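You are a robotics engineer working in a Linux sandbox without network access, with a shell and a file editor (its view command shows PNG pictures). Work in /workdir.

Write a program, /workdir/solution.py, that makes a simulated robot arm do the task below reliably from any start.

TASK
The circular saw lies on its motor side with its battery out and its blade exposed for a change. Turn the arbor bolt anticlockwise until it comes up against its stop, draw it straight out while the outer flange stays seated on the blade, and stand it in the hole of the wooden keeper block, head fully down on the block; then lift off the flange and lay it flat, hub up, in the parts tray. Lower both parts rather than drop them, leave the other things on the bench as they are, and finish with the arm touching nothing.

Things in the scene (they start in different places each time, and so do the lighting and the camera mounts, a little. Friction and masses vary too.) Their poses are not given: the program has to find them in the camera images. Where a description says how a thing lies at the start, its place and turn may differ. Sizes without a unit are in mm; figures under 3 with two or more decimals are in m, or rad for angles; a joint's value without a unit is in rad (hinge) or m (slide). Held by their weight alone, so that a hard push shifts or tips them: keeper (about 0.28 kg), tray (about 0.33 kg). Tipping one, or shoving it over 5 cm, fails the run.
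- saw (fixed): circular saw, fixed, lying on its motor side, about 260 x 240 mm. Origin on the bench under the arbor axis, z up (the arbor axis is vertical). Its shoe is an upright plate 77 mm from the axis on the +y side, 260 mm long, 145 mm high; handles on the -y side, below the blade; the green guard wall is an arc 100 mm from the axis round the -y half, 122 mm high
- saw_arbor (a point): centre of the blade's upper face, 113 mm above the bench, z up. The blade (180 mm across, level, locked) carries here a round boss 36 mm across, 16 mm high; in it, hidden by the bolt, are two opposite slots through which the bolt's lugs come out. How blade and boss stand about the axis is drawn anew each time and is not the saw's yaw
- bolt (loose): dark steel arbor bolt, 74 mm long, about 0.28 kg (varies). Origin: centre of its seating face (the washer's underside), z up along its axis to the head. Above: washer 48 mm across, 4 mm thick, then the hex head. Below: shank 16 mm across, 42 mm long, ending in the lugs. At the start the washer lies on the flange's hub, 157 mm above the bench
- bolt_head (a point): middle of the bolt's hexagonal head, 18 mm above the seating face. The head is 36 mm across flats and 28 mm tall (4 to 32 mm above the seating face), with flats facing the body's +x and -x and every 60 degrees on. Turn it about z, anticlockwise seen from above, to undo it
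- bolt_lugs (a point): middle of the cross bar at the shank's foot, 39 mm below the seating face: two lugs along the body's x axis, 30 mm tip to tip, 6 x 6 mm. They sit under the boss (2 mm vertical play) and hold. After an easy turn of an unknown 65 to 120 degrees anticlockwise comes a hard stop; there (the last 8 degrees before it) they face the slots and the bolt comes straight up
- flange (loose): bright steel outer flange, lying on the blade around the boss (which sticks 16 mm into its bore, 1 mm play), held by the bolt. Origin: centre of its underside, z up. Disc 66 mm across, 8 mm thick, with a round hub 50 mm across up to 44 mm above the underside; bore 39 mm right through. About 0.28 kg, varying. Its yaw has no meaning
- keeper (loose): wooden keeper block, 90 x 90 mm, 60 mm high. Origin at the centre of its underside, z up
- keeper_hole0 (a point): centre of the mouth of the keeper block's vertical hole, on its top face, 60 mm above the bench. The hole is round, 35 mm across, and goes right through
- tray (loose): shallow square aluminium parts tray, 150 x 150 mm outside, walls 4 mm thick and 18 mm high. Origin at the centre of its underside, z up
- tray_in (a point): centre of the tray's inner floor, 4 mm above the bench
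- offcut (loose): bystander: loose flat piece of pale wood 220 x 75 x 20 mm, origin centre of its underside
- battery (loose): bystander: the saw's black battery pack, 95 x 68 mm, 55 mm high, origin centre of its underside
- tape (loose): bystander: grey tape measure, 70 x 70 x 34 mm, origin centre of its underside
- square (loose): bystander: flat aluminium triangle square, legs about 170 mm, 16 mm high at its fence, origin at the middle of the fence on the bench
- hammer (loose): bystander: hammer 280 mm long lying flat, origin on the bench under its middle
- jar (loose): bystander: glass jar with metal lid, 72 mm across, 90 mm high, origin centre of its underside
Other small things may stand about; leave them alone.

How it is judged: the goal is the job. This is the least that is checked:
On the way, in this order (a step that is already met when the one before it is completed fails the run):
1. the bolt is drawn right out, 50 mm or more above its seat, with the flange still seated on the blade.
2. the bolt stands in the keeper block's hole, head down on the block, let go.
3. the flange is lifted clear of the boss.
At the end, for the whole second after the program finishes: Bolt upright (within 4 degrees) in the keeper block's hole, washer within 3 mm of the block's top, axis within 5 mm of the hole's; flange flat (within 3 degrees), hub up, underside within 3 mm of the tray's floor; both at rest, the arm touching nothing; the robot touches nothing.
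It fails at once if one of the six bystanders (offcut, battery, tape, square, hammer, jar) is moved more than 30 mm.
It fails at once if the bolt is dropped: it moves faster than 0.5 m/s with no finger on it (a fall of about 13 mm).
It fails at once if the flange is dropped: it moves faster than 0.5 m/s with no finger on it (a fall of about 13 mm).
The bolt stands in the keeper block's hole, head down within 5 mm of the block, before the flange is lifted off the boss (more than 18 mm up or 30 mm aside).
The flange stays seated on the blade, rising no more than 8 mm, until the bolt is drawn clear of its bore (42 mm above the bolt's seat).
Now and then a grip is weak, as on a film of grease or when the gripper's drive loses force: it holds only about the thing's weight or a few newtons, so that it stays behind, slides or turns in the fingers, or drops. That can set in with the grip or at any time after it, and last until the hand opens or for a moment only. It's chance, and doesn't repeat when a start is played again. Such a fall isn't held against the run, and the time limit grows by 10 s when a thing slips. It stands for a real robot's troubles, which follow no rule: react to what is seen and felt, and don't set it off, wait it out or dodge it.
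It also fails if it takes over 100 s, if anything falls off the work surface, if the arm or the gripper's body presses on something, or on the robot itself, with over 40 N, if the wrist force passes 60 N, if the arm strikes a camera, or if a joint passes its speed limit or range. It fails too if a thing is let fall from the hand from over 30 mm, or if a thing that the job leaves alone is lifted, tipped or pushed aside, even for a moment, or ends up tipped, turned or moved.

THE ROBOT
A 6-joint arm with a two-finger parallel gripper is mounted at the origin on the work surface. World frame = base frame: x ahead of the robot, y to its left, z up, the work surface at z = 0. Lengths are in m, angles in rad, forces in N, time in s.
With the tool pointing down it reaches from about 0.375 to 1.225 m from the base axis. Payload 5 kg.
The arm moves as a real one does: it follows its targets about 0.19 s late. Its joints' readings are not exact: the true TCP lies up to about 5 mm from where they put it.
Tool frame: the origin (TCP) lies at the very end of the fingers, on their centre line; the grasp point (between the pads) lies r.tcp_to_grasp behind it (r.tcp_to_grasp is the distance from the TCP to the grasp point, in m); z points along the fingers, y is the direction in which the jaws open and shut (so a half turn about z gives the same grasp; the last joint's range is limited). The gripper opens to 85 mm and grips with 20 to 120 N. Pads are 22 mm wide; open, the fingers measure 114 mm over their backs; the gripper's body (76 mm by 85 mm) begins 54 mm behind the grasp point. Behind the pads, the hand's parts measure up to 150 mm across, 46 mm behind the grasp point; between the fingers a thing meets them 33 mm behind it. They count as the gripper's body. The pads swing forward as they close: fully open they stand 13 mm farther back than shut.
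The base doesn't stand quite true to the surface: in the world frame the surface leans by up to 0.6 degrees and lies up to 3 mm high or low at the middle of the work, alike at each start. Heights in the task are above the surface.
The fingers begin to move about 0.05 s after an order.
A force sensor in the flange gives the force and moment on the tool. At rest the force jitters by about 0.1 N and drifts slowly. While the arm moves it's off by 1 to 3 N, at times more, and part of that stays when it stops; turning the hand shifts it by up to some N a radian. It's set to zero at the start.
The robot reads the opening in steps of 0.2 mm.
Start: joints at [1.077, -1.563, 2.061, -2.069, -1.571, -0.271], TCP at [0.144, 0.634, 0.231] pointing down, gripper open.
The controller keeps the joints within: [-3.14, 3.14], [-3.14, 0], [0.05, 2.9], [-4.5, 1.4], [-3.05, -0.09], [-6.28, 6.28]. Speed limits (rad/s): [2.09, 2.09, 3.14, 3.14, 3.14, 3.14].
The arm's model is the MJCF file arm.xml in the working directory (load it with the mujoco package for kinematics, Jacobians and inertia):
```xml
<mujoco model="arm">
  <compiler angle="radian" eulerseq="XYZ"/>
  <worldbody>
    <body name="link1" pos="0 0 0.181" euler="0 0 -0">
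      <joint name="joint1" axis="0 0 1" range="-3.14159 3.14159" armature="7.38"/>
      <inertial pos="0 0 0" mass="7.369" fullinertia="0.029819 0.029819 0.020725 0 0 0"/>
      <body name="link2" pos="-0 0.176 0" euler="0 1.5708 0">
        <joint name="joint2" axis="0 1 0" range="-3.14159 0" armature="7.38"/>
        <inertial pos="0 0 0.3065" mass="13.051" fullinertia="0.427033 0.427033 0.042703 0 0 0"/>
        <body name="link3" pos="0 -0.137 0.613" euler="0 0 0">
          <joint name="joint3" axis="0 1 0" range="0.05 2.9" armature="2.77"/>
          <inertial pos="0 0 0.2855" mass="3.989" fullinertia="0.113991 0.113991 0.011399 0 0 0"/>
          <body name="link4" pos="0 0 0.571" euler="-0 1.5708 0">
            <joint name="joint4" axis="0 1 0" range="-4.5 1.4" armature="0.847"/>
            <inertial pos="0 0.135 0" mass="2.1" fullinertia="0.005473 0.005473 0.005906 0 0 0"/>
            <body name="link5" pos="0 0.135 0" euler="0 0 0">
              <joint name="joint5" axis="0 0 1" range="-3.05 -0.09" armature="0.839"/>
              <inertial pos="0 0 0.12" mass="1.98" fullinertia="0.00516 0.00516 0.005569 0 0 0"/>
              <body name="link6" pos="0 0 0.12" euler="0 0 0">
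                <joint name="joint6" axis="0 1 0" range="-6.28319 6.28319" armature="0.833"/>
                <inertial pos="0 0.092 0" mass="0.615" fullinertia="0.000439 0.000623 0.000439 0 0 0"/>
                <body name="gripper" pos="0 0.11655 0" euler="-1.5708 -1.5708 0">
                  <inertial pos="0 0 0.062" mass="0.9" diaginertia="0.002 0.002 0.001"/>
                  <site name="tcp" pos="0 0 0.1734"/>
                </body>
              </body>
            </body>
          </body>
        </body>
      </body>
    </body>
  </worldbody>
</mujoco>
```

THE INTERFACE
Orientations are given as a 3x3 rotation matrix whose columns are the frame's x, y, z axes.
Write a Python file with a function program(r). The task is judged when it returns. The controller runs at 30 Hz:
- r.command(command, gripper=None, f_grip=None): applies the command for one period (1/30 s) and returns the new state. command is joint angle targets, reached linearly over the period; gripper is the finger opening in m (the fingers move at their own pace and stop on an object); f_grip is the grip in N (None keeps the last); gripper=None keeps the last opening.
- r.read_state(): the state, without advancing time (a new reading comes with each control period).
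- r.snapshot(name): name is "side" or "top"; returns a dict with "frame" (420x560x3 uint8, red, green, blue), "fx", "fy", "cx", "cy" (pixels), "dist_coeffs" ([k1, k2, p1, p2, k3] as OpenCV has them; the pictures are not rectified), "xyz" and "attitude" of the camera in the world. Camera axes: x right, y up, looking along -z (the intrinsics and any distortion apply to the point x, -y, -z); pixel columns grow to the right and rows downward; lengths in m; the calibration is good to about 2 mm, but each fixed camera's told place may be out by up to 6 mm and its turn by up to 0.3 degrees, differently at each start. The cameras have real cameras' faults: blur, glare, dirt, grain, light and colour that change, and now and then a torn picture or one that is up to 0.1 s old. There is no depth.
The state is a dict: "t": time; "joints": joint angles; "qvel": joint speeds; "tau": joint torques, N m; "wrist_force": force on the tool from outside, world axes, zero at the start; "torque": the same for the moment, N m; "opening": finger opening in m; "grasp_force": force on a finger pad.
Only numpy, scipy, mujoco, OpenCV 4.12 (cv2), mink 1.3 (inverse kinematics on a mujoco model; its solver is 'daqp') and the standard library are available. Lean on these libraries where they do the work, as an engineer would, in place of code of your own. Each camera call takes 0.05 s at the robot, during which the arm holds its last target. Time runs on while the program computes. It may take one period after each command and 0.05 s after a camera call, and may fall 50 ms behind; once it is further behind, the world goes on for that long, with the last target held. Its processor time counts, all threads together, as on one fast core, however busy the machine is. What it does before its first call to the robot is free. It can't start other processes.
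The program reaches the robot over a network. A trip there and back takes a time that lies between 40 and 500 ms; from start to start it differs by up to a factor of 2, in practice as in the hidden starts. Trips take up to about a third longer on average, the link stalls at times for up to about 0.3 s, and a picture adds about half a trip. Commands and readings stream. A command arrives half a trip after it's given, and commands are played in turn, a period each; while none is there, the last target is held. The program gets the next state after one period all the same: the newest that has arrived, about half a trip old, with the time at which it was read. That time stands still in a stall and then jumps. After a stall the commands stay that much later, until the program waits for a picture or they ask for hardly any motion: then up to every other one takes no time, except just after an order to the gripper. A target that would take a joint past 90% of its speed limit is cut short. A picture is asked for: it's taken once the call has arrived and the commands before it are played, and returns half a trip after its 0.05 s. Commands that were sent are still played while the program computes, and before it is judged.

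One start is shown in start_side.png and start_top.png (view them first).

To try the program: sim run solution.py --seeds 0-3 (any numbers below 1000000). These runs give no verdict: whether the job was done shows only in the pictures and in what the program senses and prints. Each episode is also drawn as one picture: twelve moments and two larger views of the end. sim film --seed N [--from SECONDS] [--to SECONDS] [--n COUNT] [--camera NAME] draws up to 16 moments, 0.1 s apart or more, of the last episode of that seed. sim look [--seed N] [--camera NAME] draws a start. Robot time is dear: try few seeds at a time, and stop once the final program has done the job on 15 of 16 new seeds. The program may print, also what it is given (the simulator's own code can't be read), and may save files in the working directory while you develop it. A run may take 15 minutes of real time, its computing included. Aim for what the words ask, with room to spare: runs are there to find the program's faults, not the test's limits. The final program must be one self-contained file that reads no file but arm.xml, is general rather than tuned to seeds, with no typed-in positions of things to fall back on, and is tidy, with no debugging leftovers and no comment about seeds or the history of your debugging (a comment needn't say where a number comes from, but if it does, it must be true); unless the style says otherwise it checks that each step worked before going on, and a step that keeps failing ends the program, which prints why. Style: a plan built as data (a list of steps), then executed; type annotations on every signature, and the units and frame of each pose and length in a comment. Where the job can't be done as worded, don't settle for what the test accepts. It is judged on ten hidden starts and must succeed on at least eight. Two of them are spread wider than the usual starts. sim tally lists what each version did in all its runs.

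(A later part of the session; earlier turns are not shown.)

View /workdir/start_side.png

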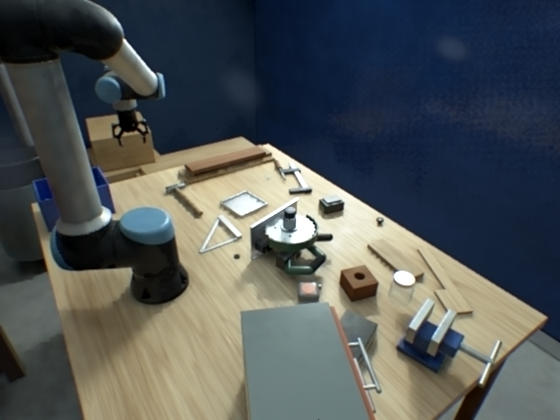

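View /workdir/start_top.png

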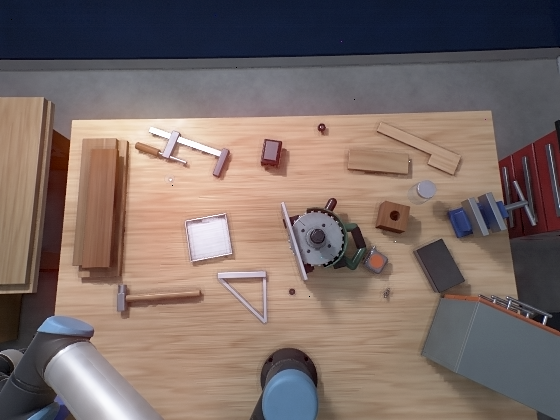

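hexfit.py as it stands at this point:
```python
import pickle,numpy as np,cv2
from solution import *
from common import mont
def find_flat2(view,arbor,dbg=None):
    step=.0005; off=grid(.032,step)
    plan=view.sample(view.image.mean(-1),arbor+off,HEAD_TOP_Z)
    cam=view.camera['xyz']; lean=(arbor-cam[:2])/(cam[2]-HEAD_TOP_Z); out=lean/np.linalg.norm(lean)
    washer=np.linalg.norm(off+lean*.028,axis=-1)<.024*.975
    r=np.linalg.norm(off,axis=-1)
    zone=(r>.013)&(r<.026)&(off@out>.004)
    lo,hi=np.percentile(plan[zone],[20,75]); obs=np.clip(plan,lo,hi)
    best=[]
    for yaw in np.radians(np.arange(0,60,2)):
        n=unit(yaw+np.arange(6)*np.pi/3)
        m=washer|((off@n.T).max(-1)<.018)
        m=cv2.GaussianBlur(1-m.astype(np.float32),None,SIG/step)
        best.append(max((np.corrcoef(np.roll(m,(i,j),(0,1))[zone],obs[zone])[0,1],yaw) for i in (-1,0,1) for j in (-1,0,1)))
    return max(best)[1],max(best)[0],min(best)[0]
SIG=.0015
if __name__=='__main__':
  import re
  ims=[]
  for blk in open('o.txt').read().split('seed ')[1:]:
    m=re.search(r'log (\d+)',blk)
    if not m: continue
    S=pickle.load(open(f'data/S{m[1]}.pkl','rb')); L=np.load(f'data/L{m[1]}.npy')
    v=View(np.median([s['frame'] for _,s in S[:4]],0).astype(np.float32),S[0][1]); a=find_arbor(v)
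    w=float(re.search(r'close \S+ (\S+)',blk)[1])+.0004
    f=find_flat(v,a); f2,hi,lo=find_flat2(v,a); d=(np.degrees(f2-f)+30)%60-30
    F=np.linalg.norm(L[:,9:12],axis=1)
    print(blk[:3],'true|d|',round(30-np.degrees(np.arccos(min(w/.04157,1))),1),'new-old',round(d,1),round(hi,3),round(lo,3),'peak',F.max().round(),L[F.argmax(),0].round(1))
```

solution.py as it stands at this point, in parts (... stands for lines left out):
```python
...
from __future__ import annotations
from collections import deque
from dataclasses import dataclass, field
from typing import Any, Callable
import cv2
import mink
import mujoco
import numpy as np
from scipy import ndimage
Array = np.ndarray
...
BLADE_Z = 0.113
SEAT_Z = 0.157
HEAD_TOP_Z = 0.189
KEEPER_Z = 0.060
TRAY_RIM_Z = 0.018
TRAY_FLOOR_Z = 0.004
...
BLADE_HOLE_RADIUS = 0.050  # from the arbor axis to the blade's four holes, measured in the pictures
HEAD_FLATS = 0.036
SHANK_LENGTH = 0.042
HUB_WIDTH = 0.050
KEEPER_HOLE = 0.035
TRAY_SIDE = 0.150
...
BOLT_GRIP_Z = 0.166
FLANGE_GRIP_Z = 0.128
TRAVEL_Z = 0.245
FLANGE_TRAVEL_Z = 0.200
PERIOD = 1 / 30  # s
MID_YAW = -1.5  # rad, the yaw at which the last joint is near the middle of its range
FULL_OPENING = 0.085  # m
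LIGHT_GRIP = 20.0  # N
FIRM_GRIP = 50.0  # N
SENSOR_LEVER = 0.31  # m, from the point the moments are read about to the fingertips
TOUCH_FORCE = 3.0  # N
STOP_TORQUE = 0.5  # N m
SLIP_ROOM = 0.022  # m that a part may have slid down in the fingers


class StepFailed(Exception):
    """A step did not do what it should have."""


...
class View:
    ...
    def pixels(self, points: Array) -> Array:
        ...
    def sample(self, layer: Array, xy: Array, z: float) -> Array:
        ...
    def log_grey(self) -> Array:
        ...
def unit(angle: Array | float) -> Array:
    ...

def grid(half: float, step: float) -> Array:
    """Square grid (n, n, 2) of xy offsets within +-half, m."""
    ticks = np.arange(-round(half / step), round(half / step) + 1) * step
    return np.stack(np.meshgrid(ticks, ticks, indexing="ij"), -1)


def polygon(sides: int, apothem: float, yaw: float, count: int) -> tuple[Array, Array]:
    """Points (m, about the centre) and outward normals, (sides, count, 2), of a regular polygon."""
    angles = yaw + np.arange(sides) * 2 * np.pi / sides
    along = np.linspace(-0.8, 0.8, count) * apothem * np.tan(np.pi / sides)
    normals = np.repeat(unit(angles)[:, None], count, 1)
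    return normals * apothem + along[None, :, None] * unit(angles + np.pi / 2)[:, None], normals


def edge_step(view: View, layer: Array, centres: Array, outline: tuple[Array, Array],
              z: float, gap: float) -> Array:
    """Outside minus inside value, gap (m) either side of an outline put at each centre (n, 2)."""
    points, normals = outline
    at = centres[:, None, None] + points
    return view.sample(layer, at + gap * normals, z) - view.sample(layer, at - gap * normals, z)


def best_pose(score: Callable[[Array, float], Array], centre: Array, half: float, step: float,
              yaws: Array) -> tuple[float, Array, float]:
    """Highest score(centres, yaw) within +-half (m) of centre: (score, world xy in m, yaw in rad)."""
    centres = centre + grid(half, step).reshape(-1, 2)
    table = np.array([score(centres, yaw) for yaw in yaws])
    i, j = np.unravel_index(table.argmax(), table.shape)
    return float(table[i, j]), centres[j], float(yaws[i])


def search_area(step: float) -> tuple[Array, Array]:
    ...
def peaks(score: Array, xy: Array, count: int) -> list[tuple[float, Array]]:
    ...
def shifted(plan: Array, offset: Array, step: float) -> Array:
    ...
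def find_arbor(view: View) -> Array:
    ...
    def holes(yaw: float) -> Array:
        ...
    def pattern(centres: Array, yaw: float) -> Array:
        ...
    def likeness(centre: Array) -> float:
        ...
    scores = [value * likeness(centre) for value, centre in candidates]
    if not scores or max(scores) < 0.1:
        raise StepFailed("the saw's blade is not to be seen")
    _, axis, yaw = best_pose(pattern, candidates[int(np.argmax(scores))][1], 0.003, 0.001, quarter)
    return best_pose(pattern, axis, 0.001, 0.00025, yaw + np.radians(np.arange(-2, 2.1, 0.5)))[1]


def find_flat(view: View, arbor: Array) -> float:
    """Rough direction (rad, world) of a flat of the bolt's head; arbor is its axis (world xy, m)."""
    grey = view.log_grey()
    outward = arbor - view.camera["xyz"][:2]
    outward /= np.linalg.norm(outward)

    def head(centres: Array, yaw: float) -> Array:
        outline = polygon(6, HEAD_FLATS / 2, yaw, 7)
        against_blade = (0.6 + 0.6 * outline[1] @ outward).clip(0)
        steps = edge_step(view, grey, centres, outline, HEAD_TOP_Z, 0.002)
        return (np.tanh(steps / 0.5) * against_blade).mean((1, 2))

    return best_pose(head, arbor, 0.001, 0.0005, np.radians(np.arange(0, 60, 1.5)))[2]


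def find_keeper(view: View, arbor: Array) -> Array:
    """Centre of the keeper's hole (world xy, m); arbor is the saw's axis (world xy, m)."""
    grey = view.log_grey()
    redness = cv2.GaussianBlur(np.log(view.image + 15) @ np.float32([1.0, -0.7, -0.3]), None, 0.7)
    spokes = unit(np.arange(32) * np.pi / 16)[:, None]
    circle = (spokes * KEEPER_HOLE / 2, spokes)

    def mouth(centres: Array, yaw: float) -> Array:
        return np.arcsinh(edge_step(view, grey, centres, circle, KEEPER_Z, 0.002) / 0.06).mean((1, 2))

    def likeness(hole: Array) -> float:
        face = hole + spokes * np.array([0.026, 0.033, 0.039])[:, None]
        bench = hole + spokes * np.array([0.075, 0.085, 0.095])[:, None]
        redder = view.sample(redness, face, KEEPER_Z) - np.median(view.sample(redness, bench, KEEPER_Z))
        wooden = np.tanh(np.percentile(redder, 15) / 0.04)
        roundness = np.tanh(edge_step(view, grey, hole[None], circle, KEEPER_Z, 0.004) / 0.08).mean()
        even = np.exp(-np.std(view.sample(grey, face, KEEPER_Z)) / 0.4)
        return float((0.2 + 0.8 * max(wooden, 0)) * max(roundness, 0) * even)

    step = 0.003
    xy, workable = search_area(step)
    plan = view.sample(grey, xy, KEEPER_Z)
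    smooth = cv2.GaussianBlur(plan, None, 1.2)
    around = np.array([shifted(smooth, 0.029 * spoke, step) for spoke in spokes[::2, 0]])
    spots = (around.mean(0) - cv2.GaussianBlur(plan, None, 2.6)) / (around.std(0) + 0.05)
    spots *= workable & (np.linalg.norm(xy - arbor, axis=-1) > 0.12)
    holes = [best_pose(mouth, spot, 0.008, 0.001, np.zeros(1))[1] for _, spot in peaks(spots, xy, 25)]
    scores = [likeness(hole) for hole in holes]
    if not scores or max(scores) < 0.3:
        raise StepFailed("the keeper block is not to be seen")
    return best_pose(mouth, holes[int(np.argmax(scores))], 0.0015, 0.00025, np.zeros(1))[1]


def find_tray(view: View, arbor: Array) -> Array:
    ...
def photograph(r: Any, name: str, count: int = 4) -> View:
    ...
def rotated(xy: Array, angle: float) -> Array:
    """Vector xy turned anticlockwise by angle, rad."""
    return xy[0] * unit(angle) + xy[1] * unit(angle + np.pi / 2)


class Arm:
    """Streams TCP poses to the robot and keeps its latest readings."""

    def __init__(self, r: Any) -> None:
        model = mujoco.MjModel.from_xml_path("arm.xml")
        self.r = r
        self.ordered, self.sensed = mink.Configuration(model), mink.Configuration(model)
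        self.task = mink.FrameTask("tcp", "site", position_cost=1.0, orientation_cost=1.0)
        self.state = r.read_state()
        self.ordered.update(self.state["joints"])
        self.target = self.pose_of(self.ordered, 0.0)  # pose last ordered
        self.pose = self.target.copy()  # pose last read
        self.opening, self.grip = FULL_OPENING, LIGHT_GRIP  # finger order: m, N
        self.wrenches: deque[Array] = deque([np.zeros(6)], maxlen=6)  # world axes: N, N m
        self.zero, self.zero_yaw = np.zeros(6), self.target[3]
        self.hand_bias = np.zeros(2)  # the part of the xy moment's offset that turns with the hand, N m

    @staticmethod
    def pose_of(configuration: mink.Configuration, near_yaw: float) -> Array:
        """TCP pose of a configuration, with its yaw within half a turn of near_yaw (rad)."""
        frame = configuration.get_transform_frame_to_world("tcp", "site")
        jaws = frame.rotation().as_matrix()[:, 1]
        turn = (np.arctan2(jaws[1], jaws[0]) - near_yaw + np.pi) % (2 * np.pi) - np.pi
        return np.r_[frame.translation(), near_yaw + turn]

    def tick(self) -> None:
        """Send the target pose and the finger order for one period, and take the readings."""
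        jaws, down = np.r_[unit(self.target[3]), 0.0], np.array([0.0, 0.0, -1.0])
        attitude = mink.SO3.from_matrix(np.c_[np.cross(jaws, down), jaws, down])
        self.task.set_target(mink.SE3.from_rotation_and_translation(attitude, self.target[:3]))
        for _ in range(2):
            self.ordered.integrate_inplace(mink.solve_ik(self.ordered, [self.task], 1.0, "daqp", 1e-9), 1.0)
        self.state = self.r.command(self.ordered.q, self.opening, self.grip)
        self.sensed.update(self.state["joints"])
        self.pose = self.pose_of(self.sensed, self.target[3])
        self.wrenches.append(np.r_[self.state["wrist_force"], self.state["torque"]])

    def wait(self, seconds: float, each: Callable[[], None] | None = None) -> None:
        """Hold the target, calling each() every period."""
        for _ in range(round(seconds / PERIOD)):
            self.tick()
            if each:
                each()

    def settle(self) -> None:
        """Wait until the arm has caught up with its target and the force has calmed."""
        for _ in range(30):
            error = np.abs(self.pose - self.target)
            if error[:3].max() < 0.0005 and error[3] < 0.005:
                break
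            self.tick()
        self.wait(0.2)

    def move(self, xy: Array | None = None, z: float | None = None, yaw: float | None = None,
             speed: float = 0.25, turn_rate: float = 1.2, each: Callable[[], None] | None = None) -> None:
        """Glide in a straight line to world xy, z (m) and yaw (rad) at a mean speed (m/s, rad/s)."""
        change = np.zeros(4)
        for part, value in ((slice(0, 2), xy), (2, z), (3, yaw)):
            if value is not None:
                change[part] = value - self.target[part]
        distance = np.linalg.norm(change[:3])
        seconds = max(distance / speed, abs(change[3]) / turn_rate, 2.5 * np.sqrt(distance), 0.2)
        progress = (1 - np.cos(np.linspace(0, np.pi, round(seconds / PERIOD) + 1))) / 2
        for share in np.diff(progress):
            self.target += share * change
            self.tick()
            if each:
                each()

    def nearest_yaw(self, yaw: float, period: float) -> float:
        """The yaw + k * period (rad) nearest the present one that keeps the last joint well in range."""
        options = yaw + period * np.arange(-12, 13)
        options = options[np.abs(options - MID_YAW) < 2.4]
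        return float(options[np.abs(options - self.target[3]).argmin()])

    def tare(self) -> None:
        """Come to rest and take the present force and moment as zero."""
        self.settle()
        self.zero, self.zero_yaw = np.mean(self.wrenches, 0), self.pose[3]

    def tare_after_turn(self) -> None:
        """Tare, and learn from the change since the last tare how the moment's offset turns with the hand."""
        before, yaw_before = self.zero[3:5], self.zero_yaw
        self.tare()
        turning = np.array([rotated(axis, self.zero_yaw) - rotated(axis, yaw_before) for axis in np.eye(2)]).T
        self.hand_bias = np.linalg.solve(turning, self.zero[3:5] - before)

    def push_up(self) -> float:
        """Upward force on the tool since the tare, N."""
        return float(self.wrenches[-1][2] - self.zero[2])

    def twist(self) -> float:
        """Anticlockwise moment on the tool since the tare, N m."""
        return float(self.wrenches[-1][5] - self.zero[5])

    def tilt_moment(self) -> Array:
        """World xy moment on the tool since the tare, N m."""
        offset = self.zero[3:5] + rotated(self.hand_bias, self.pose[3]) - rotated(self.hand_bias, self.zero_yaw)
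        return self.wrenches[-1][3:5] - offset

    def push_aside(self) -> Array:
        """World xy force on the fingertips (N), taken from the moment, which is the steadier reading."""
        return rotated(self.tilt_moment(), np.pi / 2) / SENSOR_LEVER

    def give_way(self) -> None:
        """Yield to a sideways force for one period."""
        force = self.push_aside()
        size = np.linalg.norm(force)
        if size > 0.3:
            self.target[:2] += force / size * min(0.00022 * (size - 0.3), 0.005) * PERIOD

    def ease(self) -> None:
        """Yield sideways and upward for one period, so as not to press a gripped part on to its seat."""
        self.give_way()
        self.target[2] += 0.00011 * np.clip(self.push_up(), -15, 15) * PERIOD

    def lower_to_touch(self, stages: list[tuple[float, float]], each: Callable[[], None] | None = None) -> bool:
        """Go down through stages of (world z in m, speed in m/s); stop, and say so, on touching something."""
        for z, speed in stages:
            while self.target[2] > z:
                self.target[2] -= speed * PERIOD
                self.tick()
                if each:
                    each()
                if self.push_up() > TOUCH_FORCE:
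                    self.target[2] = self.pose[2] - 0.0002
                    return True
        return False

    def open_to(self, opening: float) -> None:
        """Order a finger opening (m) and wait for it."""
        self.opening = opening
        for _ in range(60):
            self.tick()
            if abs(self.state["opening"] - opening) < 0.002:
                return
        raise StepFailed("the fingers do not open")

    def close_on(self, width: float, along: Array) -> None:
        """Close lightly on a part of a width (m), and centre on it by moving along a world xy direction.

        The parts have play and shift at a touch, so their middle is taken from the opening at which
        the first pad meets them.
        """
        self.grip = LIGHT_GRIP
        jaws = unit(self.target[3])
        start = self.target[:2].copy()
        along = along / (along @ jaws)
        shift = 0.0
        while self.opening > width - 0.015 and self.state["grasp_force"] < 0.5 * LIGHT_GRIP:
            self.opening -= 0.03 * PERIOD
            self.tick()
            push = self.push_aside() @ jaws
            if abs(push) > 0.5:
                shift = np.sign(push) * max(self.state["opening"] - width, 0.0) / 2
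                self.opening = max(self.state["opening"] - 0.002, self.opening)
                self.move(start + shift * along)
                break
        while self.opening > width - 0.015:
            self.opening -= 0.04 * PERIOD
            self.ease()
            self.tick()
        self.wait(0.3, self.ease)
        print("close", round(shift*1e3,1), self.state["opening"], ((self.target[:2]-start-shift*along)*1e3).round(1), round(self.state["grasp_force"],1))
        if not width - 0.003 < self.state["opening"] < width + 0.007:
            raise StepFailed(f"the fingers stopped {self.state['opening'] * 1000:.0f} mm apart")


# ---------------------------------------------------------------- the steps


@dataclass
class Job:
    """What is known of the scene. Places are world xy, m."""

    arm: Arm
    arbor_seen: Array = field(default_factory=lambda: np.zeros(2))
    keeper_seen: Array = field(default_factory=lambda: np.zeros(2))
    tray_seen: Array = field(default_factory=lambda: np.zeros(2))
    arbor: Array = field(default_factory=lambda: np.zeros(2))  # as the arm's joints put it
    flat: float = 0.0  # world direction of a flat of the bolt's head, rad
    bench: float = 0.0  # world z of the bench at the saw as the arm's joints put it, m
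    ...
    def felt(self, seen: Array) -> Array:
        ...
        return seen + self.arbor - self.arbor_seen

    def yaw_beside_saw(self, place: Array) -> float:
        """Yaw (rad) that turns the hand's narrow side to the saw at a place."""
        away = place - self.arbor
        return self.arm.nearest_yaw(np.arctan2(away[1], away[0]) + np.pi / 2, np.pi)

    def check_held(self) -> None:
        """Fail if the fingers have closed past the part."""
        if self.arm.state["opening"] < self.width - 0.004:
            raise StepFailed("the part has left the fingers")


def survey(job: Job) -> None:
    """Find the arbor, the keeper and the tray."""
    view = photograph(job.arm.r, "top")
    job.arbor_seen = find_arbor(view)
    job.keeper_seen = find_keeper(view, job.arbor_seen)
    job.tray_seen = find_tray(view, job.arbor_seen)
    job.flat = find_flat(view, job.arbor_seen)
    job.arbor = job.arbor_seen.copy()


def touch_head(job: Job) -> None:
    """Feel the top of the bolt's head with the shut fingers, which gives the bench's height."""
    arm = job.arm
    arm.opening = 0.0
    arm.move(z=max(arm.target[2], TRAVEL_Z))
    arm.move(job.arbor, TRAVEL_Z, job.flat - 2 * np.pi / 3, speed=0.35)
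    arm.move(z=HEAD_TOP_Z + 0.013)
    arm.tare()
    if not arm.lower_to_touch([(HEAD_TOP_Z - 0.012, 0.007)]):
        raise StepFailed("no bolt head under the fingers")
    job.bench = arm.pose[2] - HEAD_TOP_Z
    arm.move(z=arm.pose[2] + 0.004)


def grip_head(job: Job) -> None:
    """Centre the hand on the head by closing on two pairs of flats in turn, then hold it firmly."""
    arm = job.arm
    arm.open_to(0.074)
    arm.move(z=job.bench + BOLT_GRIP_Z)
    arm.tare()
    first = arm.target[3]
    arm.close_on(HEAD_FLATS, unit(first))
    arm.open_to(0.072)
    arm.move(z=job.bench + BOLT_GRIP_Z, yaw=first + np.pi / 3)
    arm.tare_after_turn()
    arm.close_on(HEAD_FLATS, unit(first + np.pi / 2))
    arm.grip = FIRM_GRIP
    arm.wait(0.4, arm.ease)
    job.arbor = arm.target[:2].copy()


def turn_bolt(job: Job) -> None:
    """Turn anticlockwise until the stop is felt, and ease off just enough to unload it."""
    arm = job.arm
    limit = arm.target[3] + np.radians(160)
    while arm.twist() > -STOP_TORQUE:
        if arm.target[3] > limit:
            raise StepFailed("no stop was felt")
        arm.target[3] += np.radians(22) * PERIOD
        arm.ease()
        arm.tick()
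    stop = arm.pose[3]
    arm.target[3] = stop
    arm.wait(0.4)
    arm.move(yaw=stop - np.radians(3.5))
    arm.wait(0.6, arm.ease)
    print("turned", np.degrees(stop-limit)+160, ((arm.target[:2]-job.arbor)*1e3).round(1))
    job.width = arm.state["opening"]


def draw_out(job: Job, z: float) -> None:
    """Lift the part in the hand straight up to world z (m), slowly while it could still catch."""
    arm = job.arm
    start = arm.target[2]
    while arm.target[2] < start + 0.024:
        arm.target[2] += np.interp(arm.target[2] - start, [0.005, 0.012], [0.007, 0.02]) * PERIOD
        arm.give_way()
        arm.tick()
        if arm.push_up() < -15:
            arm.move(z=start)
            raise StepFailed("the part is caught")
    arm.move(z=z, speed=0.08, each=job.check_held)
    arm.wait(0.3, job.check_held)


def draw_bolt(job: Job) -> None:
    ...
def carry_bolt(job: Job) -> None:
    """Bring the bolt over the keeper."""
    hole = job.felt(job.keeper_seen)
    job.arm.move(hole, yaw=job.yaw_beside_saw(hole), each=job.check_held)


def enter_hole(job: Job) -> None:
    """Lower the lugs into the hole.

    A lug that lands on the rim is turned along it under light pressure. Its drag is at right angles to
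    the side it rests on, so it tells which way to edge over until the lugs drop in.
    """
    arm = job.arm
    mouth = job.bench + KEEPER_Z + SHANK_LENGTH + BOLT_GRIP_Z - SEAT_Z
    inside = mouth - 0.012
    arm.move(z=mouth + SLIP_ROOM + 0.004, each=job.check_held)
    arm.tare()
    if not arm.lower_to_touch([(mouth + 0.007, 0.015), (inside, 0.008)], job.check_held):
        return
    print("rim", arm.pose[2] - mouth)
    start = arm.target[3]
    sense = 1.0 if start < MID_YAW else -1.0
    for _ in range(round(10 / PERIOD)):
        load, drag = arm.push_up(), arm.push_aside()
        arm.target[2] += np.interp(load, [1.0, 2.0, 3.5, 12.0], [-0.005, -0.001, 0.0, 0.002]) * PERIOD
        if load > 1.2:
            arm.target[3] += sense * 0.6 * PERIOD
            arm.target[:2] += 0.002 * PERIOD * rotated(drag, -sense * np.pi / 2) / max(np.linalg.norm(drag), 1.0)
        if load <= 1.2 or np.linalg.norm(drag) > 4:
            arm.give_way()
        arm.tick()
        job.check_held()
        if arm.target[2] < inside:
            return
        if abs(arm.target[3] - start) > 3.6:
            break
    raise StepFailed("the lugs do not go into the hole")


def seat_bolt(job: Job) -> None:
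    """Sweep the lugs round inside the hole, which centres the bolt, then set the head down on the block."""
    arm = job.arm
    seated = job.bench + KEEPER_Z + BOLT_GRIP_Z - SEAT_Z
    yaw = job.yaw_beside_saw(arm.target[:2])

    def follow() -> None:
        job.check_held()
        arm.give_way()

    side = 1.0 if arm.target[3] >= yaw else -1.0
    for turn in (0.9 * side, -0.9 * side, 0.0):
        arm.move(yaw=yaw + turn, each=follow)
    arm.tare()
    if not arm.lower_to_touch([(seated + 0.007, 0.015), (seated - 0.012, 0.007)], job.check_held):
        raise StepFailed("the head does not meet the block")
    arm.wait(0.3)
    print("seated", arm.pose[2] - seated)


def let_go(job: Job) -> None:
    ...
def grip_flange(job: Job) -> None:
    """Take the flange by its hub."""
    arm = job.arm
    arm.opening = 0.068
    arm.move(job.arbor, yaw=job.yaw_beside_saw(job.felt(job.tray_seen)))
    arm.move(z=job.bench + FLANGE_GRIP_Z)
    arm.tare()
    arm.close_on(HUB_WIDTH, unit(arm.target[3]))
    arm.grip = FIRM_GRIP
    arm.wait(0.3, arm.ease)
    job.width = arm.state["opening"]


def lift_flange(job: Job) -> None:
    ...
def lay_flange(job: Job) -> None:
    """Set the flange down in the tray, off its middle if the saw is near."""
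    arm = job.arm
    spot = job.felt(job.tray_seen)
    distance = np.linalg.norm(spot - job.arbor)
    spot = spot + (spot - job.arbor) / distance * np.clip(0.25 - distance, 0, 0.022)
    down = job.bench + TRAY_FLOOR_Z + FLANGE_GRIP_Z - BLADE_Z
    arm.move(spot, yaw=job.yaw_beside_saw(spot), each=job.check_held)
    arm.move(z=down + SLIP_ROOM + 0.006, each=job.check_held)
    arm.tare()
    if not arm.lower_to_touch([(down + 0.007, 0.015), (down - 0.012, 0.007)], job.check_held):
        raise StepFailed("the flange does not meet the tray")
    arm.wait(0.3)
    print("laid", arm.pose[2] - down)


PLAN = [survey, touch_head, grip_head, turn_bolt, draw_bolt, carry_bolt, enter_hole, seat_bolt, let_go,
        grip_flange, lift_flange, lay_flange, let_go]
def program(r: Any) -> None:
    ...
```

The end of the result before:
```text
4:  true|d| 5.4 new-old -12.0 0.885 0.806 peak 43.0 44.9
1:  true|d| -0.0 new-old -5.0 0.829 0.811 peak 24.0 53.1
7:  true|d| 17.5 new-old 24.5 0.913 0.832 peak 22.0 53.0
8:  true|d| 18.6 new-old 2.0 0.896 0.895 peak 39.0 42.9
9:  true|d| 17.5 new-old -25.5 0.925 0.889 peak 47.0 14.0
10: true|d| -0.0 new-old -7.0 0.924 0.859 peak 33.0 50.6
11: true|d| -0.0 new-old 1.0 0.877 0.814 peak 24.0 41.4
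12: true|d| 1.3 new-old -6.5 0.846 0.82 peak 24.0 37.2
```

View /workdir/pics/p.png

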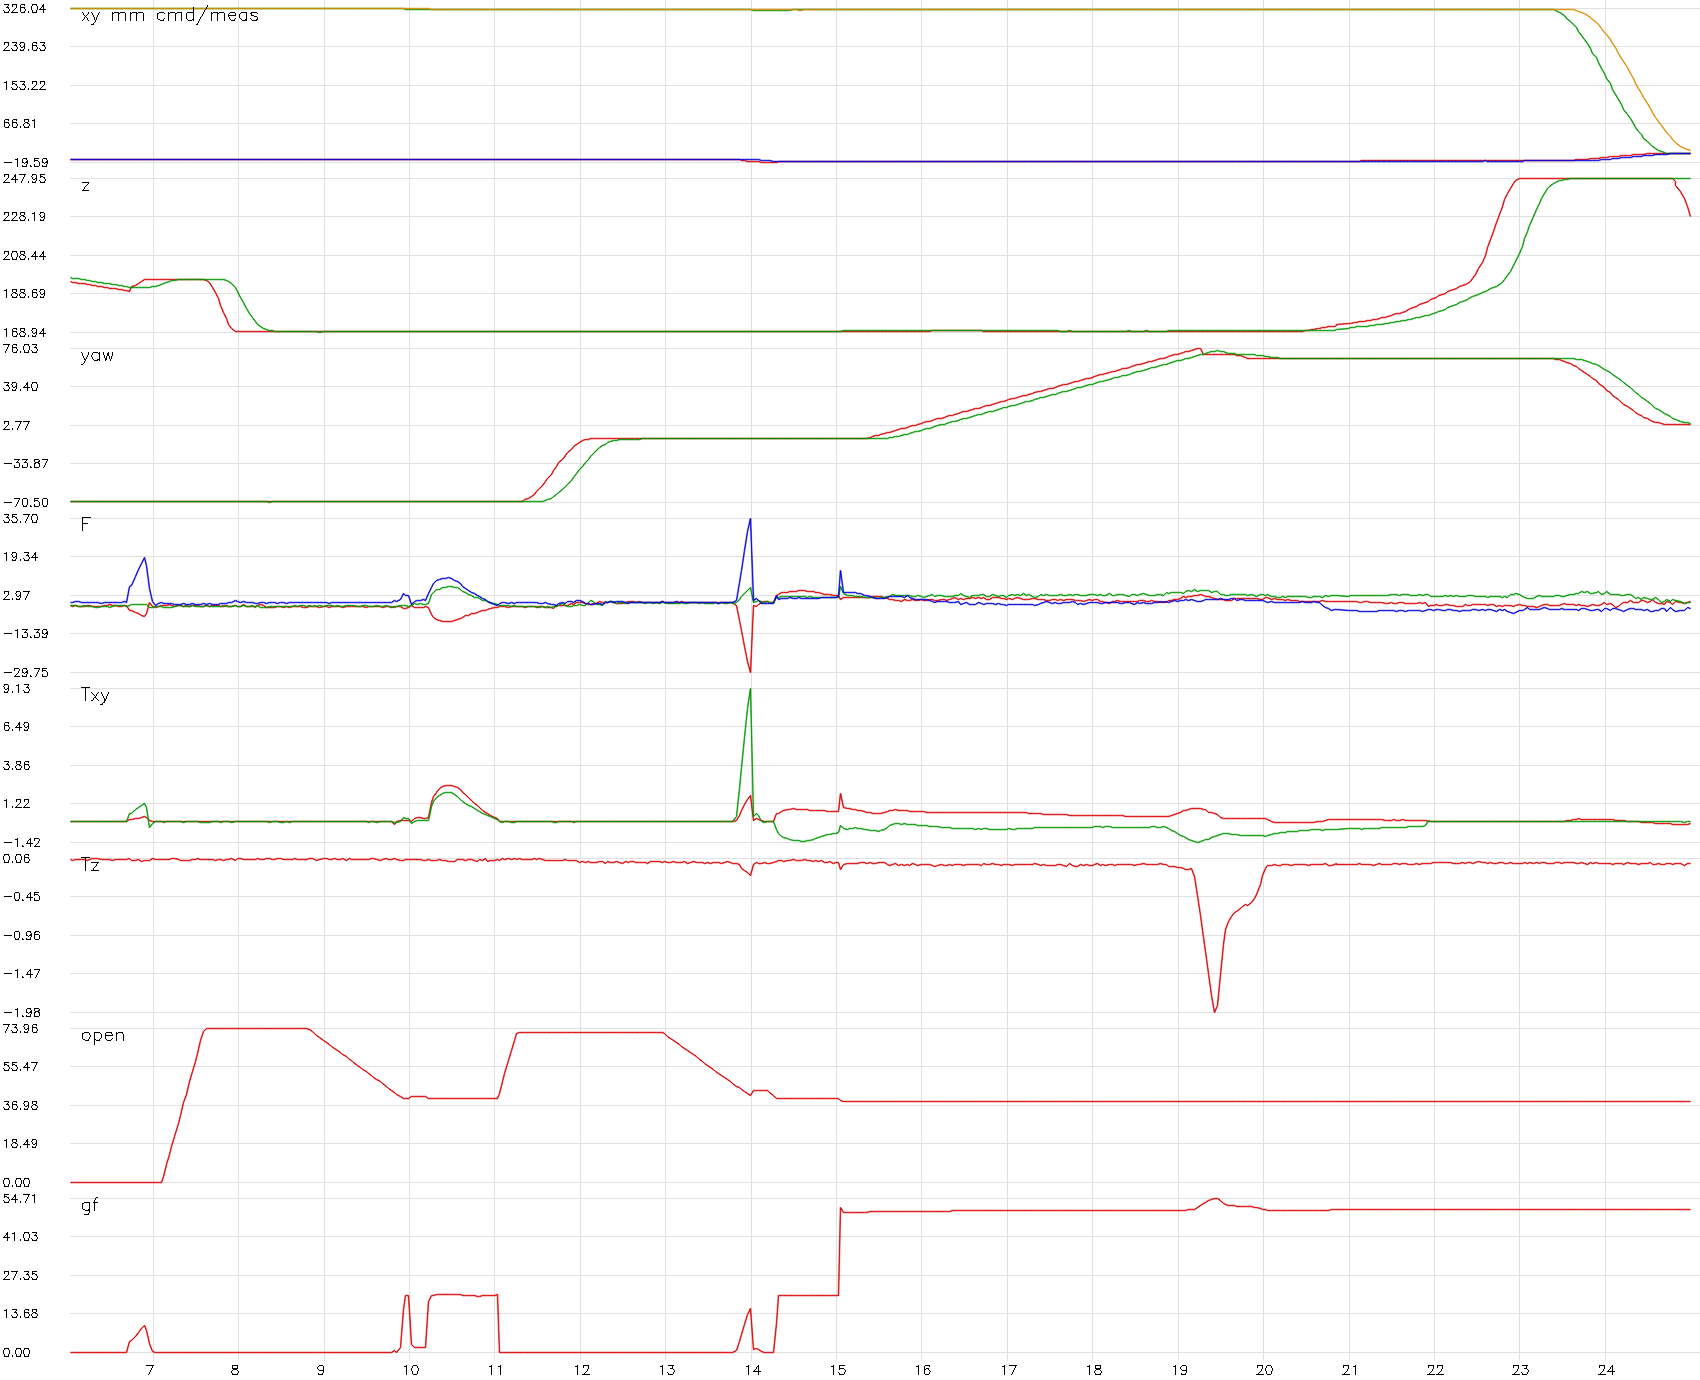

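```bash
cd /workdir; python - <<'E'
import numpy as np
np.set_printoptions(precision=2,suppress=True,linewidth=200)
for f,t in (('886763423',44.9),('886243419',42.9),('892581010',50.6)):
    L=np.load(f'data/L{f}.npy'); L=L[abs(L[:,0]-t)<.35]
    print(np.c_[L[:,0],L[:,3]*1e3,L[:,7]*1e3,L[:,9:14],L[:,15]*1e3,L[:,16],L[:,17]*1e3]);print()
E
```

```text
[[ 44.56 130.23 130.22   1.61  -0.69   0.05  -0.04  -0.07  59.2    0.    53.  ]
 [ 44.6  130.23 130.22   1.91  -0.62   0.12  -0.03  -0.07  58.06   0.    52.  ]
 [ 44.62 130.23 130.23   2.    -0.56   0.12  -0.04  -0.08  57.24   0.    51.  ]
 [ 44.67 130.23 130.23   1.88  -0.6    0.14  -0.04  -0.07  56.09   0.01  50.  ]
 [ 44.7  130.23 130.23   1.89  -0.57   0.01  -0.02  -0.08  55.1    0.    49.  ]
 [ 44.73 130.23 130.23   1.97  -0.48   0.05  -0.02  -0.11  54.12   0.    48.  ]
 [ 44.76 130.23 130.23  -2.66  -1.44   4.68  -0.28   1.28  53.3    2.29  47.  ]
 [ 44.79 130.23 130.28 -10.94  -2.36  13.46  -0.55   3.79  52.32   6.4   51.3 ]
 [ 44.83 130.23 130.34 -20.17  -2.55  22.77  -0.71   6.53  51.5   10.91  51.3 ]
 [ 44.86 130.23 130.42 -29.18  -3.3   31.55  -0.91   9.13  50.51  15.23  51.3 ]
 [ 44.9  130.23 130.51 -24.71  -2.85  26.5   -0.82   7.81  50.35  16.15  51.3 ]
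 [ 44.92 130.23 130.54 -24.07  -2.97  25.79  -0.86   7.63  50.35  16.29  51.3 ]
 [ 44.96 130.23 130.54 -23.77  -2.97  25.15  -0.88   7.55  50.35  16.35  51.3 ]
 [ 44.99 130.28 130.52 -12.08  -2.23  12.7   -0.6    3.98  51.17   6.9   49.97]
 [ 45.02 130.33 130.47 -13.41  -2.53  14.6   -0.7    4.38  51.33   7.52  48.63]
 [ 45.05 130.38 130.46 -13.05  -2.49  14.92  -0.65   4.26  51.33   7.26  47.3 ]
 [ 45.09 130.44 130.47 -10.17  -2.1   12.85  -0.57   3.48  51.33   5.94  45.97]
 [ 45.12 130.48 130.49  -7.28  -1.86  10.36  -0.45   2.59  51.33   4.43  44.63]
 [ 45.17 130.52 130.48  -2.76  -2.04   4.82  -0.43   1.24  51.33   2.25  43.3 ]
 [ 45.18 130.54 130.46 -11.08  -3.09  16.73  -0.68   3.6   50.51   9.56  41.97]
 [ 45.23 130.59 130.64  -4.85  -0.98  10.45  -0.17   1.9   50.18  19.03  40.63]]

[[ 42.58 131.65 131.65   1.01  -0.43   0.4   -0.03  -0.01  61.34   0.    56.  ]
 [ 42.62 131.65 131.65   1.08  -0.62   0.39  -0.02  -0.01  60.35   0.    55.  ]
 [ 42.64 131.65 131.66   1.1   -0.56   0.17  -0.01  -0.01  59.7    0.    54.  ]
 [ 42.67 131.65 131.65   1.1   -0.39   0.28  -0.02  -0.    58.55   0.    53.  ]
 [ 42.72 131.65 131.65   1.08  -0.63   0.47  -0.02  -0.01  57.4    0.    52.  ]
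 [ 42.74 131.65 131.65   1.2   -0.62   0.38  -0.01  -0.01  56.58   0.    51.  ]
 [ 42.78 131.65 131.65  -0.32  -0.55   1.99  -0.02   0.42  55.43   0.71  50.  ]
 [ 42.81 131.65 131.64  -1.53  -0.64   2.7   -0.03   0.71  54.61   1.17  53.43]
 [ 42.84 131.65 131.65   0.05  -0.44   1.7   -0.01   0.27  53.63   0.62  53.43]
 [ 42.88 131.65 131.64  -9.83  -0.9   11.32  -0.17   3.28  52.64   5.39  53.43]
 [ 42.92 131.65 131.6  -20.18  -1.32  22.05  -0.33   6.43  51.5   10.73  53.43]
 [ 42.94 131.65 131.57 -27.12  -1.08  27.82  -0.32   8.46  51.    14.1   53.43]
 [ 42.98 131.65 131.56  -0.74  -0.74   2.1   -0.23   0.67  51.99   1.31  53.43]
 [ 43.02 131.66 131.64   1.63   0.03   0.13   0.    -0.07  53.3    0.01  52.1 ]
 [ 43.04 131.66 131.69   1.4   -0.37   0.19  -0.03  -0.01  53.46   0.1   50.77]
 [ 43.08 131.66 131.7    1.31  -0.21   0.07  -0.01  -0.05  53.46   0.    49.43]
 [ 43.12 131.66 131.68   1.71  -0.71   0.27  -0.01  -0.04  53.46   0.    48.1 ]
 [ 43.14 131.66 131.67   0.94  -0.45   0.38  -0.    -0.03  53.46   0.    46.77]
 [ 43.18 131.66 131.66   1.61  -0.36   0.46  -0.02  -0.01  52.48   0.    45.43]
 [ 43.22 131.66 131.66   1.46  -0.35   0.93  -0.01  -0.1   51.33   0.17  44.1 ]]

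[[50.26 22.4  24.36 -0.02  0.61 -1.86 -0.04 -0.03 49.04 51.95 34.5 ]
 [50.29 22.17 24.12 -0.08  0.64 -1.83 -0.05 -0.01 49.04 51.95 34.5 ]
 [50.33 21.93 23.89  0.11  0.7  -1.89 -0.04 -0.01 49.04 51.95 34.5 ]
 [50.35 21.7  23.71  0.11  0.18 -1.87 -0.05 -0.02 49.04 51.95 34.5 ]
 [50.39 21.47 23.43 -0.39  1.32  1.33  0.06 -0.   49.04 52.25 34.5 ]
 [50.42 21.23 23.3  -1.06  2.29  7.79  0.15  0.14 49.04 52.78 34.5 ]
 [50.46 23.1  23.23 -1.29  2.44 11.95  0.27  0.24 49.04 53.12 34.5 ]
 [50.49 23.1  23.16 -2.04  3.48 17.11  0.48  0.47 49.04 53.55 34.5 ]
 [50.52 23.1  23.11 -2.23  4.21 22.7   0.72  0.68 49.04 54.03 34.5 ]
 [50.56 23.1  23.06 -3.05  4.9  27.51  0.95  0.89 49.04 54.47 34.5 ]
 [50.59 23.1  23.01 -3.67  5.18 32.16  1.17  1.09 49.04 54.89 34.5 ]
 [50.62 23.1  23.05 -2.57  4.54 28.25  1.04  0.87 49.04 54.51 34.5 ]
 [50.66 23.1  23.14  1.24  0.63 16.06 -0.14 -0.32 49.04 53.54 34.5 ]
 [50.69 23.1  23.21  1.58 -0.63  9.13 -0.45 -0.4  49.04 52.86 34.5 ]
 [50.73 23.1  23.22  1.24 -0.47  6.9  -0.41 -0.35 49.04 52.69 34.5 ]
 [50.76 23.1  23.24  1.18 -0.86  5.35 -0.38 -0.34 49.04 52.57 69.04]
 [50.79 23.1  23.26  1.18 -0.51  4.61 -0.38 -0.32 49.04 52.5  69.04]
 [50.83 23.1  23.29  1.   -0.72  4.25 -0.37 -0.32 49.04 52.47 69.04]
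 [50.86 23.1  23.3   0.58 -0.58  3.98 -0.37 -0.3  49.04 52.45 69.04]
 [50.89 23.1  23.31  0.71 -0.5   3.56 -0.34 -0.3  49.04 52.44 69.04]
 [50.92 23.1  23.2  -0.29  0.41 -0.07  0.01  0.02 52.64  0.   69.04]]
```

```bash
cd /workdir; python - <<'E'
s=open('solution.py').read()
def cut(s,a,b,new=''):
    i=s.index(a); j=s.index(b,i); return s[:i]+new+s[j:]
s=cut(s,'def find_flat','def find_keeper')
s=cut(s,'def polygon','def best_pose')
s=s.replace('''    circle = (spokes * KEEPER_HOLE / 2, spokes)

    def mouth(centres: Array, yaw: float) -> Array:
        return np.arcsinh(edge_step(view, grey, centres, circle, KEEPER_Z, 0.002) / 0.06).mean((1, 2))
''','''
    def rim_step(centres: Array, gap: float) -> Array:
        inner, outer = (view.sample(grey, centres[:, None] + spokes[:, 0] * (KEEPER_HOLE / 2 + side), KEEPER_Z)
                        for side in (-gap, gap))
        return outer - inner

    def mouth(centres: Array, _yaw: float) -> Array:
        return np.arcsinh(rim_step(centres, 0.002) / 0.06).mean(1)
''').replace("edge_step(view, grey, hole[None], circle, KEEPER_Z, 0.004)","rim_step(hole[None], 0.004)")
s=s.replace('''    def wait(self,''','''    def feel(self) -> None:
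        """Like tick, but hold still through a stall of the link, so as not to press on blind."""
        for _ in range(30):
            last = self.state["t"]
            self.tick()
            if self.state["t"] > last:
                return

    def wait(self,''')
s=cut(s,'    def lower_to_touch','    def open_to','''    def lower_to_touch(self, expected: float, beyond: float, each: Callable[[], None] | None = None) -> bool:
        """Creep down until something is touched, or to 'beyond' (m) below the expected world z (m)."""
        while self.target[2] > expected - beyond:
            self.target[2] -= (0.009 if self.target[2] > expected + 0.004 else 0.0055) * PERIOD
            self.feel()
            if each:
                each()
            if self.push_up() > TOUCH_FORCE:
                self.target[2] = self.pose[2] - 0.0002
                return True
        return False

''')
s=cut(s,'    def close_on','# ---------------------------------------------------------------- the steps','''    def close_on(self, width: float, along: Array) -> float:
        """Close lightly on a part of about a width (m), centring on it along a world xy direction.

        The parts have play and shift at a touch, so their middle is taken from the opening at which
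        the first pad meets them. Returns how far off-centre the part was, m.
        """
        self.grip = LIGHT_GRIP
        jaws, start = unit(self.target[3]), self.target[:2].copy()
        along = along / (along @ jaws)
        shut = width - 0.015
        while self.opening > shut and self.state["grasp_force"] < 0.5 * LIGHT_GRIP:
            if abs(self.push_aside() @ jaws) > 0.5:
                break
            self.opening -= 0.014 * PERIOD
            self.feel()
        side, met = np.sign(self.push_aside() @ jaws), self.state["opening"]
        self.opening = met
        self.move(start + along * side * max(met - width, 0.0) / 2)
        self.wait(0.15)
        while self.opening > shut and self.state["grasp_force"] < 0.7 * LIGHT_GRIP:
            self.opening -= 0.03 * PERIOD
            self.ease()
            self.feel()
        self.opening = shut
        self.wait(0.2, self.ease)
        held = self.state["opening"]
        if not width - 0.006 < held < width + 0.007:
            raise StepFailed(f"the fingers stopped {held * 1000:.0f} mm apart")
        offset = max(met - max(held, width), 0.0) / 2
        self.move(start + along * side * offset)
        print("close", round(np.degrees(self.target[3])), round(side*offset*1e3,1), held, round(self.state["grasp_force"],1))
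        return offset


''')
s=s.replace("    flat: float = 0.0  # world direction of a flat of the bolt's head, rad\n","").replace("    job.flat = find_flat(view, job.arbor_seen)\n","")
s=s.replace('''    def check_held''','''    def yaw_across_reach(self) -> float:
        """Yaw (rad) with the jaws square to the arm's reach at the arbor, where the arm yields most."""
        return float(np.arctan2(self.arbor[1], self.arbor[0]) - np.pi / 2)

    def check_held''')
s=s.replace("job.flat - 2 * np.pi / 3","job.yaw_across_reach() - 0.6").replace("arm.lower_to_touch([(HEAD_TOP_Z - 0.012, 0.007)])","arm.lower_to_touch(HEAD_TOP_Z + 0.003, 0.015)")
s=cut(s,'def grip_head','def turn_bolt','''def flat_direction(grips: list[tuple[float, float]]) -> float:
    """World direction (rad) of a flat of the head, from grips (yaw in rad, opening in m), the last counting most."""
    flats = np.radians(np.arange(60))
    misfit = np.zeros(len(flats))
    for yaw, opening in grips:
        from_corner = (yaw - flats) % (np.pi / 3) - np.pi / 6
        misfit = 0.3 * misfit + (HEAD_FLATS / np.cos(np.pi / 6) * np.cos(from_corner) - opening - PAD_GIVE) ** 2
    return float(flats[misfit.argmin()])


def grip_head(job: Job) -> None:
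    """Close on the head from one side after another until the hand is centred and square on two flats."""
    arm = job.arm
    arm.open_to(0.070)
    arm.move(job.arbor, job.bench + BOLT_GRIP_Z, job.yaw_across_reach() - 0.6)
    arm.tare()
    offset = arm.close_on(HEAD_FLATS, unit(arm.target[3]))
    grips = [(arm.target[3], arm.state["opening"])]
    for sense in (1, -1, 1, -1):
        last, flat = arm.target[3], flat_direction(grips)
        yaw = flat + np.pi / 3 * round((last + sense * 1.3 - flat) / (np.pi / 3))
        arm.open_to(0.066 if len(grips) == 1 else 0.052)
        arm.move(z=job.bench + BOLT_GRIP_Z, yaw=yaw, turn_rate=1.6)
        arm.tare_after_turn()
        offset = arm.close_on(HEAD_FLATS, unit(last + np.pi / 2))
        grips.append((yaw, arm.state["opening"]))
        job.arbor = arm.target[:2].copy()
        if arm.state["opening"] < HEAD_FLATS + 0.001 and offset < 0.006:
            job.squeeze()
            return
    raise StepFailed("the fingers do not settle on the flats")


''')
s=s.replace('''    def check_held''','''    def squeeze(self) -> None:
        """Take a firm hold of the part between the fingers."""
        self.arm.grip = FIRM_GRIP
        self.arm.wait(0.35, self.arm.ease)
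        self.width = self.arm.state["opening"]

    def check_held''')
s=s.replace("SLIP_ROOM =","PAD_GIVE = 0.0004  # m by which a light grip reads narrower than the part\nSLIP_ROOM =")
s=s.replace("""        arm.ease()
        arm.tick()
    stop""","""        arm.ease()
        arm.feel()
    stop""").replace("""        arm.give_way()
        arm.tick()
        if arm.push_up() < -15""","""        arm.give_way()
        arm.feel()
        if arm.push_up() < -15""").replace("""        arm.tick()
        job.check_held()""","""        arm.feel()
        job.check_held()""")
s=s.replace("job.arm.move(hole, yaw=job.yaw_beside_saw(hole), each","job.arm.move(hole, yaw=job.arm.nearest_yaw(job.yaw_beside_saw(hole) + np.pi / 2, np.pi), each")
s=s.replace("arm.lower_to_touch([(mouth + 0.007, 0.015), (inside, 0.008)], job.check_held)","arm.lower_to_touch(mouth, mouth - inside, job.check_held)").replace("inside = mouth - 0.012","inside = mouth - 0.010")
s=s.replace('''    side = 1.0 if arm.target[3] >= yaw else -1.0
    for turn in (0.9 * side, -0.9 * side, 0.0):
        arm.move(yaw=yaw + turn, each=follow)''','''    arm.move(yaw=arm.nearest_yaw(yaw + np.pi / 2, np.pi), each=follow)
    arm.move(yaw=arm.nearest_yaw(yaw, np.pi), each=follow)''')
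s=s.replace("arm.lower_to_touch([(seated + 0.007, 0.015), (seated - 0.012, 0.007)], job.check_held)","arm.lower_to_touch(seated, 0.012, job.check_held)")
s=s.replace("arm.lower_to_touch([(down + 0.007, 0.015), (down - 0.012, 0.007)], job.check_held)","arm.lower_to_touch(down, 0.012, job.check_held)")
s=s.replace("SLIP_ROOM + 0.004,","SLIP_ROOM,").replace("SLIP_ROOM + 0.006,","SLIP_ROOM,")
s=s.replace("""    arm.opening = 0.068
    arm.move(job.arbor, yaw=job.yaw_beside_saw(job.felt(job.tray_seen)))""","""    arm.opening = 0.064
    arm.move(job.arbor, yaw=arm.nearest_yaw(job.yaw_across_reach(), np.pi), turn_rate=1.6)""")
s=s.replace("""    arm.grip = FIRM_GRIP
    arm.wait(0.3, arm.ease)
    job.width = arm.state["opening"]
""","    job.squeeze()\n")
open('solution.py','w').write(s)
E
cat > sum.py <<'E'
import re,sys,numpy as np
for blk in re.split(r'(?m)^seed ',open(sys.argv[1]).read())[1:]:
    if 'drawn' in blk.split('\n')[0]: continue
    m=re.search(r'log (\d+)',blk); pk=''
    if m:
        L=np.load(f'data/L{m[1]}.npy'); F=np.linalg.norm(L[:,9:12],axis=1); pk=f'log {m[1]} peak {F.max():.0f}@{L[F.argmax(),0]:.1f}'
    print('seed',blk.split('\n')[0][:70],pk)
    ls=[l.strip() for l in blk.split('\n')[3:] if not re.match(r'\s*(survey|let_go|carry|lift_|draw_|touch_h|log|grip_fl|lay_fl|turn_bolt|\d+ run|$)',l)]
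    print('   ',re.sub(r'(\.\d{4})\d+',r'\1',' | '.join(ls)))
E
cat solution.py wrap.py > e.py; sim run e.py --seeds 13-24 >o.txt; python sum.py o.txt
```

```text
seed 13: ran (58.78 s, 0.61 s of it while the program computed) log 917283640 peak 23@55.2
    close -118 2.8 0.0383 19.9 | close -67 2.0 0.0359 19.7 | grip_head 16.9 [ 0.9 -3.7] 2.7 0.0350 | turned 93.2291 [-1.7  1.2] | enter_hole 33.6 [ 0.9 -3.7] 2.7 0.0350 [0. 0.] | seated 0.0009 | seat_bolt 40.0 [ 0.9 -3.7] 2.7 0.0350 [-0. -0.] | close -84 -1.0 0.0487 20.3 | laid 0.0008
seed 14: ran (60.5 s, 0.61 s of it while the program computed) log 918165574 peak 25@24.2
    close -131 0.9 0.0400 18.3 | close -27 9.1 0.0357 22.4 | close -87 0.0 0.0355 21.2 | grip_head 20.2 [ 6.5 -6.8] 2.3 0.0350 | turned 83.8874 [-1.   0.4] | enter_hole 35.7 [ 6.5 -6.8] 2.3 0.0350 [ 0. -0.] | seated 0.0006 | seat_bolt 42.0 [ 6.5 -6.8] 2.3 0.0350 [-0. -0.] | close -97 -0.7 0.0487 20.4 | laid 0.0017
seed 15: ran (58.54 s, 0.62 s of it while the program computed) log 917278188 peak 30@55.0
    close -124 0.4 0.0367 19.6 | close -61 4.9 0.0357 20.5 | grip_head 18.0 [ 4.3 -3.4] 2.2 0.0350 | turned 77.2800 [0.1 0.1] | enter_hole 33.4 [ 4.3 -3.4] 2.2 0.0350 [-0. -0.] | seated 0.0003 | seat_bolt 39.8 [ 4.3 -3.4] 2.2 0.0350 [-0. -0.] | close -90 -0.1 0.0490 20.6 | laid 0.0024
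seed 16: ran (61.39 s, 0.62 s of it while the program computed) log 917778168 peak 25@15.1
    close -129 -8.8 0.0401 19.7 | close -25 3.5 0.0396 20.0 | close -99 -0.7 0.0364 19.9 | grip_head 19.6 [8.7 5.2] 3.1 0.0354 | turned 108.7942 [-0.7 -0.5] | enter_hole 36.4 [8.7 5.2] 3.1 0.0354 [0. 0.] | seated 0.0005 | seat_bolt 43.0 [8.7 5.2] 3.1 0.0354 [-0.  0.] | close -94 1.0 0.0501 20.4 | laid 0.0012
seed 17: ran (67.18 s, 0.57 s of it while the program computed) log 925300565 peak 29@48.8
    close -137 -2.5 0.0373 19.2 | close -72 9.6 0.0398 19.9 | close -146 0.2 0.0373 19.9 | close -91 -0.0 0.0359 19.9 | grip_head 25.0 [ 8.8 -6.1] 3.0 0.0350 | turned 111.1901 [ 0.2 -0.5] | enter_hole 42.1 [ 8.8 -6.1] 3.0 0.0350 [-0. -0.] | seated 0.0001 | seat_bolt 48.8 [ 8.8 -6.1] 3.0 0.0350 [0. 0.] | close -103 0.7 0.0495 20.4 | laid 0.0022
seed 18: ran (60.77 s, 0.6 s of it while the program computed) log 924020353 peak 19@57.1
    close -114 -0.0 0.0355 11.6 | close -54 1.1 0.0355 20.1 | grip_head 17.9 [ 1.2 -0.5] 2.1 0.0350 | turned 115.0491 [ 2.6 -0.6] | enter_hole 35.3 [ 1.2 -0.5] 2.1 0.0350 [0. 0.] | seated 0.0012 | seat_bolt 41.6 [ 1.2 -0.5] 2.1 0.0350 [0. 0.] | close -79 -0.0 0.0490 20.7 | laid 0.0013
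seed 19: ran (62.28 s, 0.55 s of it while the program computed) log 924489910 peak 19@58.7
    close -121 3.4 0.0403 20.0 | close -20 4.0 0.0382 19.8 | close -88 1.2 0.0359 19.9 | grip_head 21.2 [ 1.3 -6.3] 2.8 0.0352 | turned 82.8543 [-0.1  0.2] | enter_hole 36.8 [ 1.3 -6.3] 2.8 0.0352 [0. 0.] | seated 0.0006 | seat_bolt 43.2 [ 1.3 -6.3] 2.8 0.0352 [-0.   0.1] | close -87 -0.6 0.0492 20.4 | laid 0.0005
seed 20: ran (61.68 s, 0.57 s of it while the program computed) log 924783506 peak 22@58.0
    close -136 -6.0 0.0403 19.5 | close -57 -0.8 0.0378 19.9 | close -110 -1.3 0.0357 20.6 | grip_head 20.9 [5.  5.6] 3.0 0.0350 | turned 80.7610 [-0.8 -0.2] | enter_hole 36.5 [5.  5.6] 3.0 0.0350 [0. 0.] | seated 0.0005 | seat_bolt 43.0 [5.  5.6] 3.0 0.0350 [0. 0.] | close -101 0.5 0.0492 20.3 | laid 0.0003
seed 21: ran (61.18 s, 0.6 s of it while the program computed) log 930337396 peak 22@57.6
    close -134 5.7 0.0403 19.8 | close -55 2.1 0.0370 20.0 | close -111 1.0 0.0359 20.3 | grip_head 20.3 [-3.4 -6.4] 2.1 0.0350 | turned 86.6385 [0.3 0. ] | rim 0.0022 | enter_hole 36.6 [-3.4 -6.4] 2.1 0.0350 [ 0.2 -0.2] | seated 0.0026 | seat_bolt 42.5 [-3.4 -6.4] 2.1 0.0350 [ 0.3 -0.2] | close -100 -0.3 0.0493 20.6 | laid 0.0010
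seed 22: ran (59.07 s, 0.54 s of it while the program computed) log 930851326 peak 21@20.6
    close -131 -5.3 0.0357 20.8 | close -71 2.3 0.0355 20.7 | grip_head 16.7 [5.5 2.2] 2.8 0.0350 | turned 80.9494 [-0.5  0.1] | rim 0.0018 | enter_hole 34.0 [5.5 2.2] 2.8 0.0350 [ 1.3 -0.8] | seated 0.0018 | seat_bolt 40.5 [5.5 2.2] 2.8 0.0350 [ 1.3 -0.8] | close -96 -0.4 0.0500 20.5 | laid 0.0017
seed 23: ran (63.53 s, 0.62 s of it while the program computed) log 931276435 peak 26@11.3
    close -114 -6.6 0.0403 19.3 | close -35 1.4 0.0383 19.7 | close -86 0.8 0.0359 19.9 | grip_head 21.0 [3.4 4.6] 2.8 0.0352 | turned 112.3023 [0.2 0.1] | enter_hole 37.8 [3.4 4.6] 2.8 0.0350 [ 0. -0.] | seated 0.0009 | seat_bolt 44.4 [3.4 4.6] 2.8 0.0350 [ 0. -0.] | close -79 -0.3 0.0498 20.4 | laid 0.0010
seed 24: ran (65.33 s, 0.59 s of it while the program computed) log 932479459 peak 19@61.7
    close -130 0.1 0.0375 17.1 | close -64 9.9 0.0401 20.0 | close -139 2.1 0.0355 21.7 | grip_head 20.6 [ 6.3 -8. ] 2.5 0.0349 | turned 69.7564 [0.3 0.1] | rim 0.0006 | enter_hole 38.5 [ 6.3 -8. ] 2.5 0.0349 [ 1.9 -2. ] | seated 0.0001 | seat_bolt 46.0 [ 6.3 -8. ] 2.5 0.0349 [ 1.9 -2.1] | close -96 -0.0 0.0493 20.4 | laid 0.0016
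```

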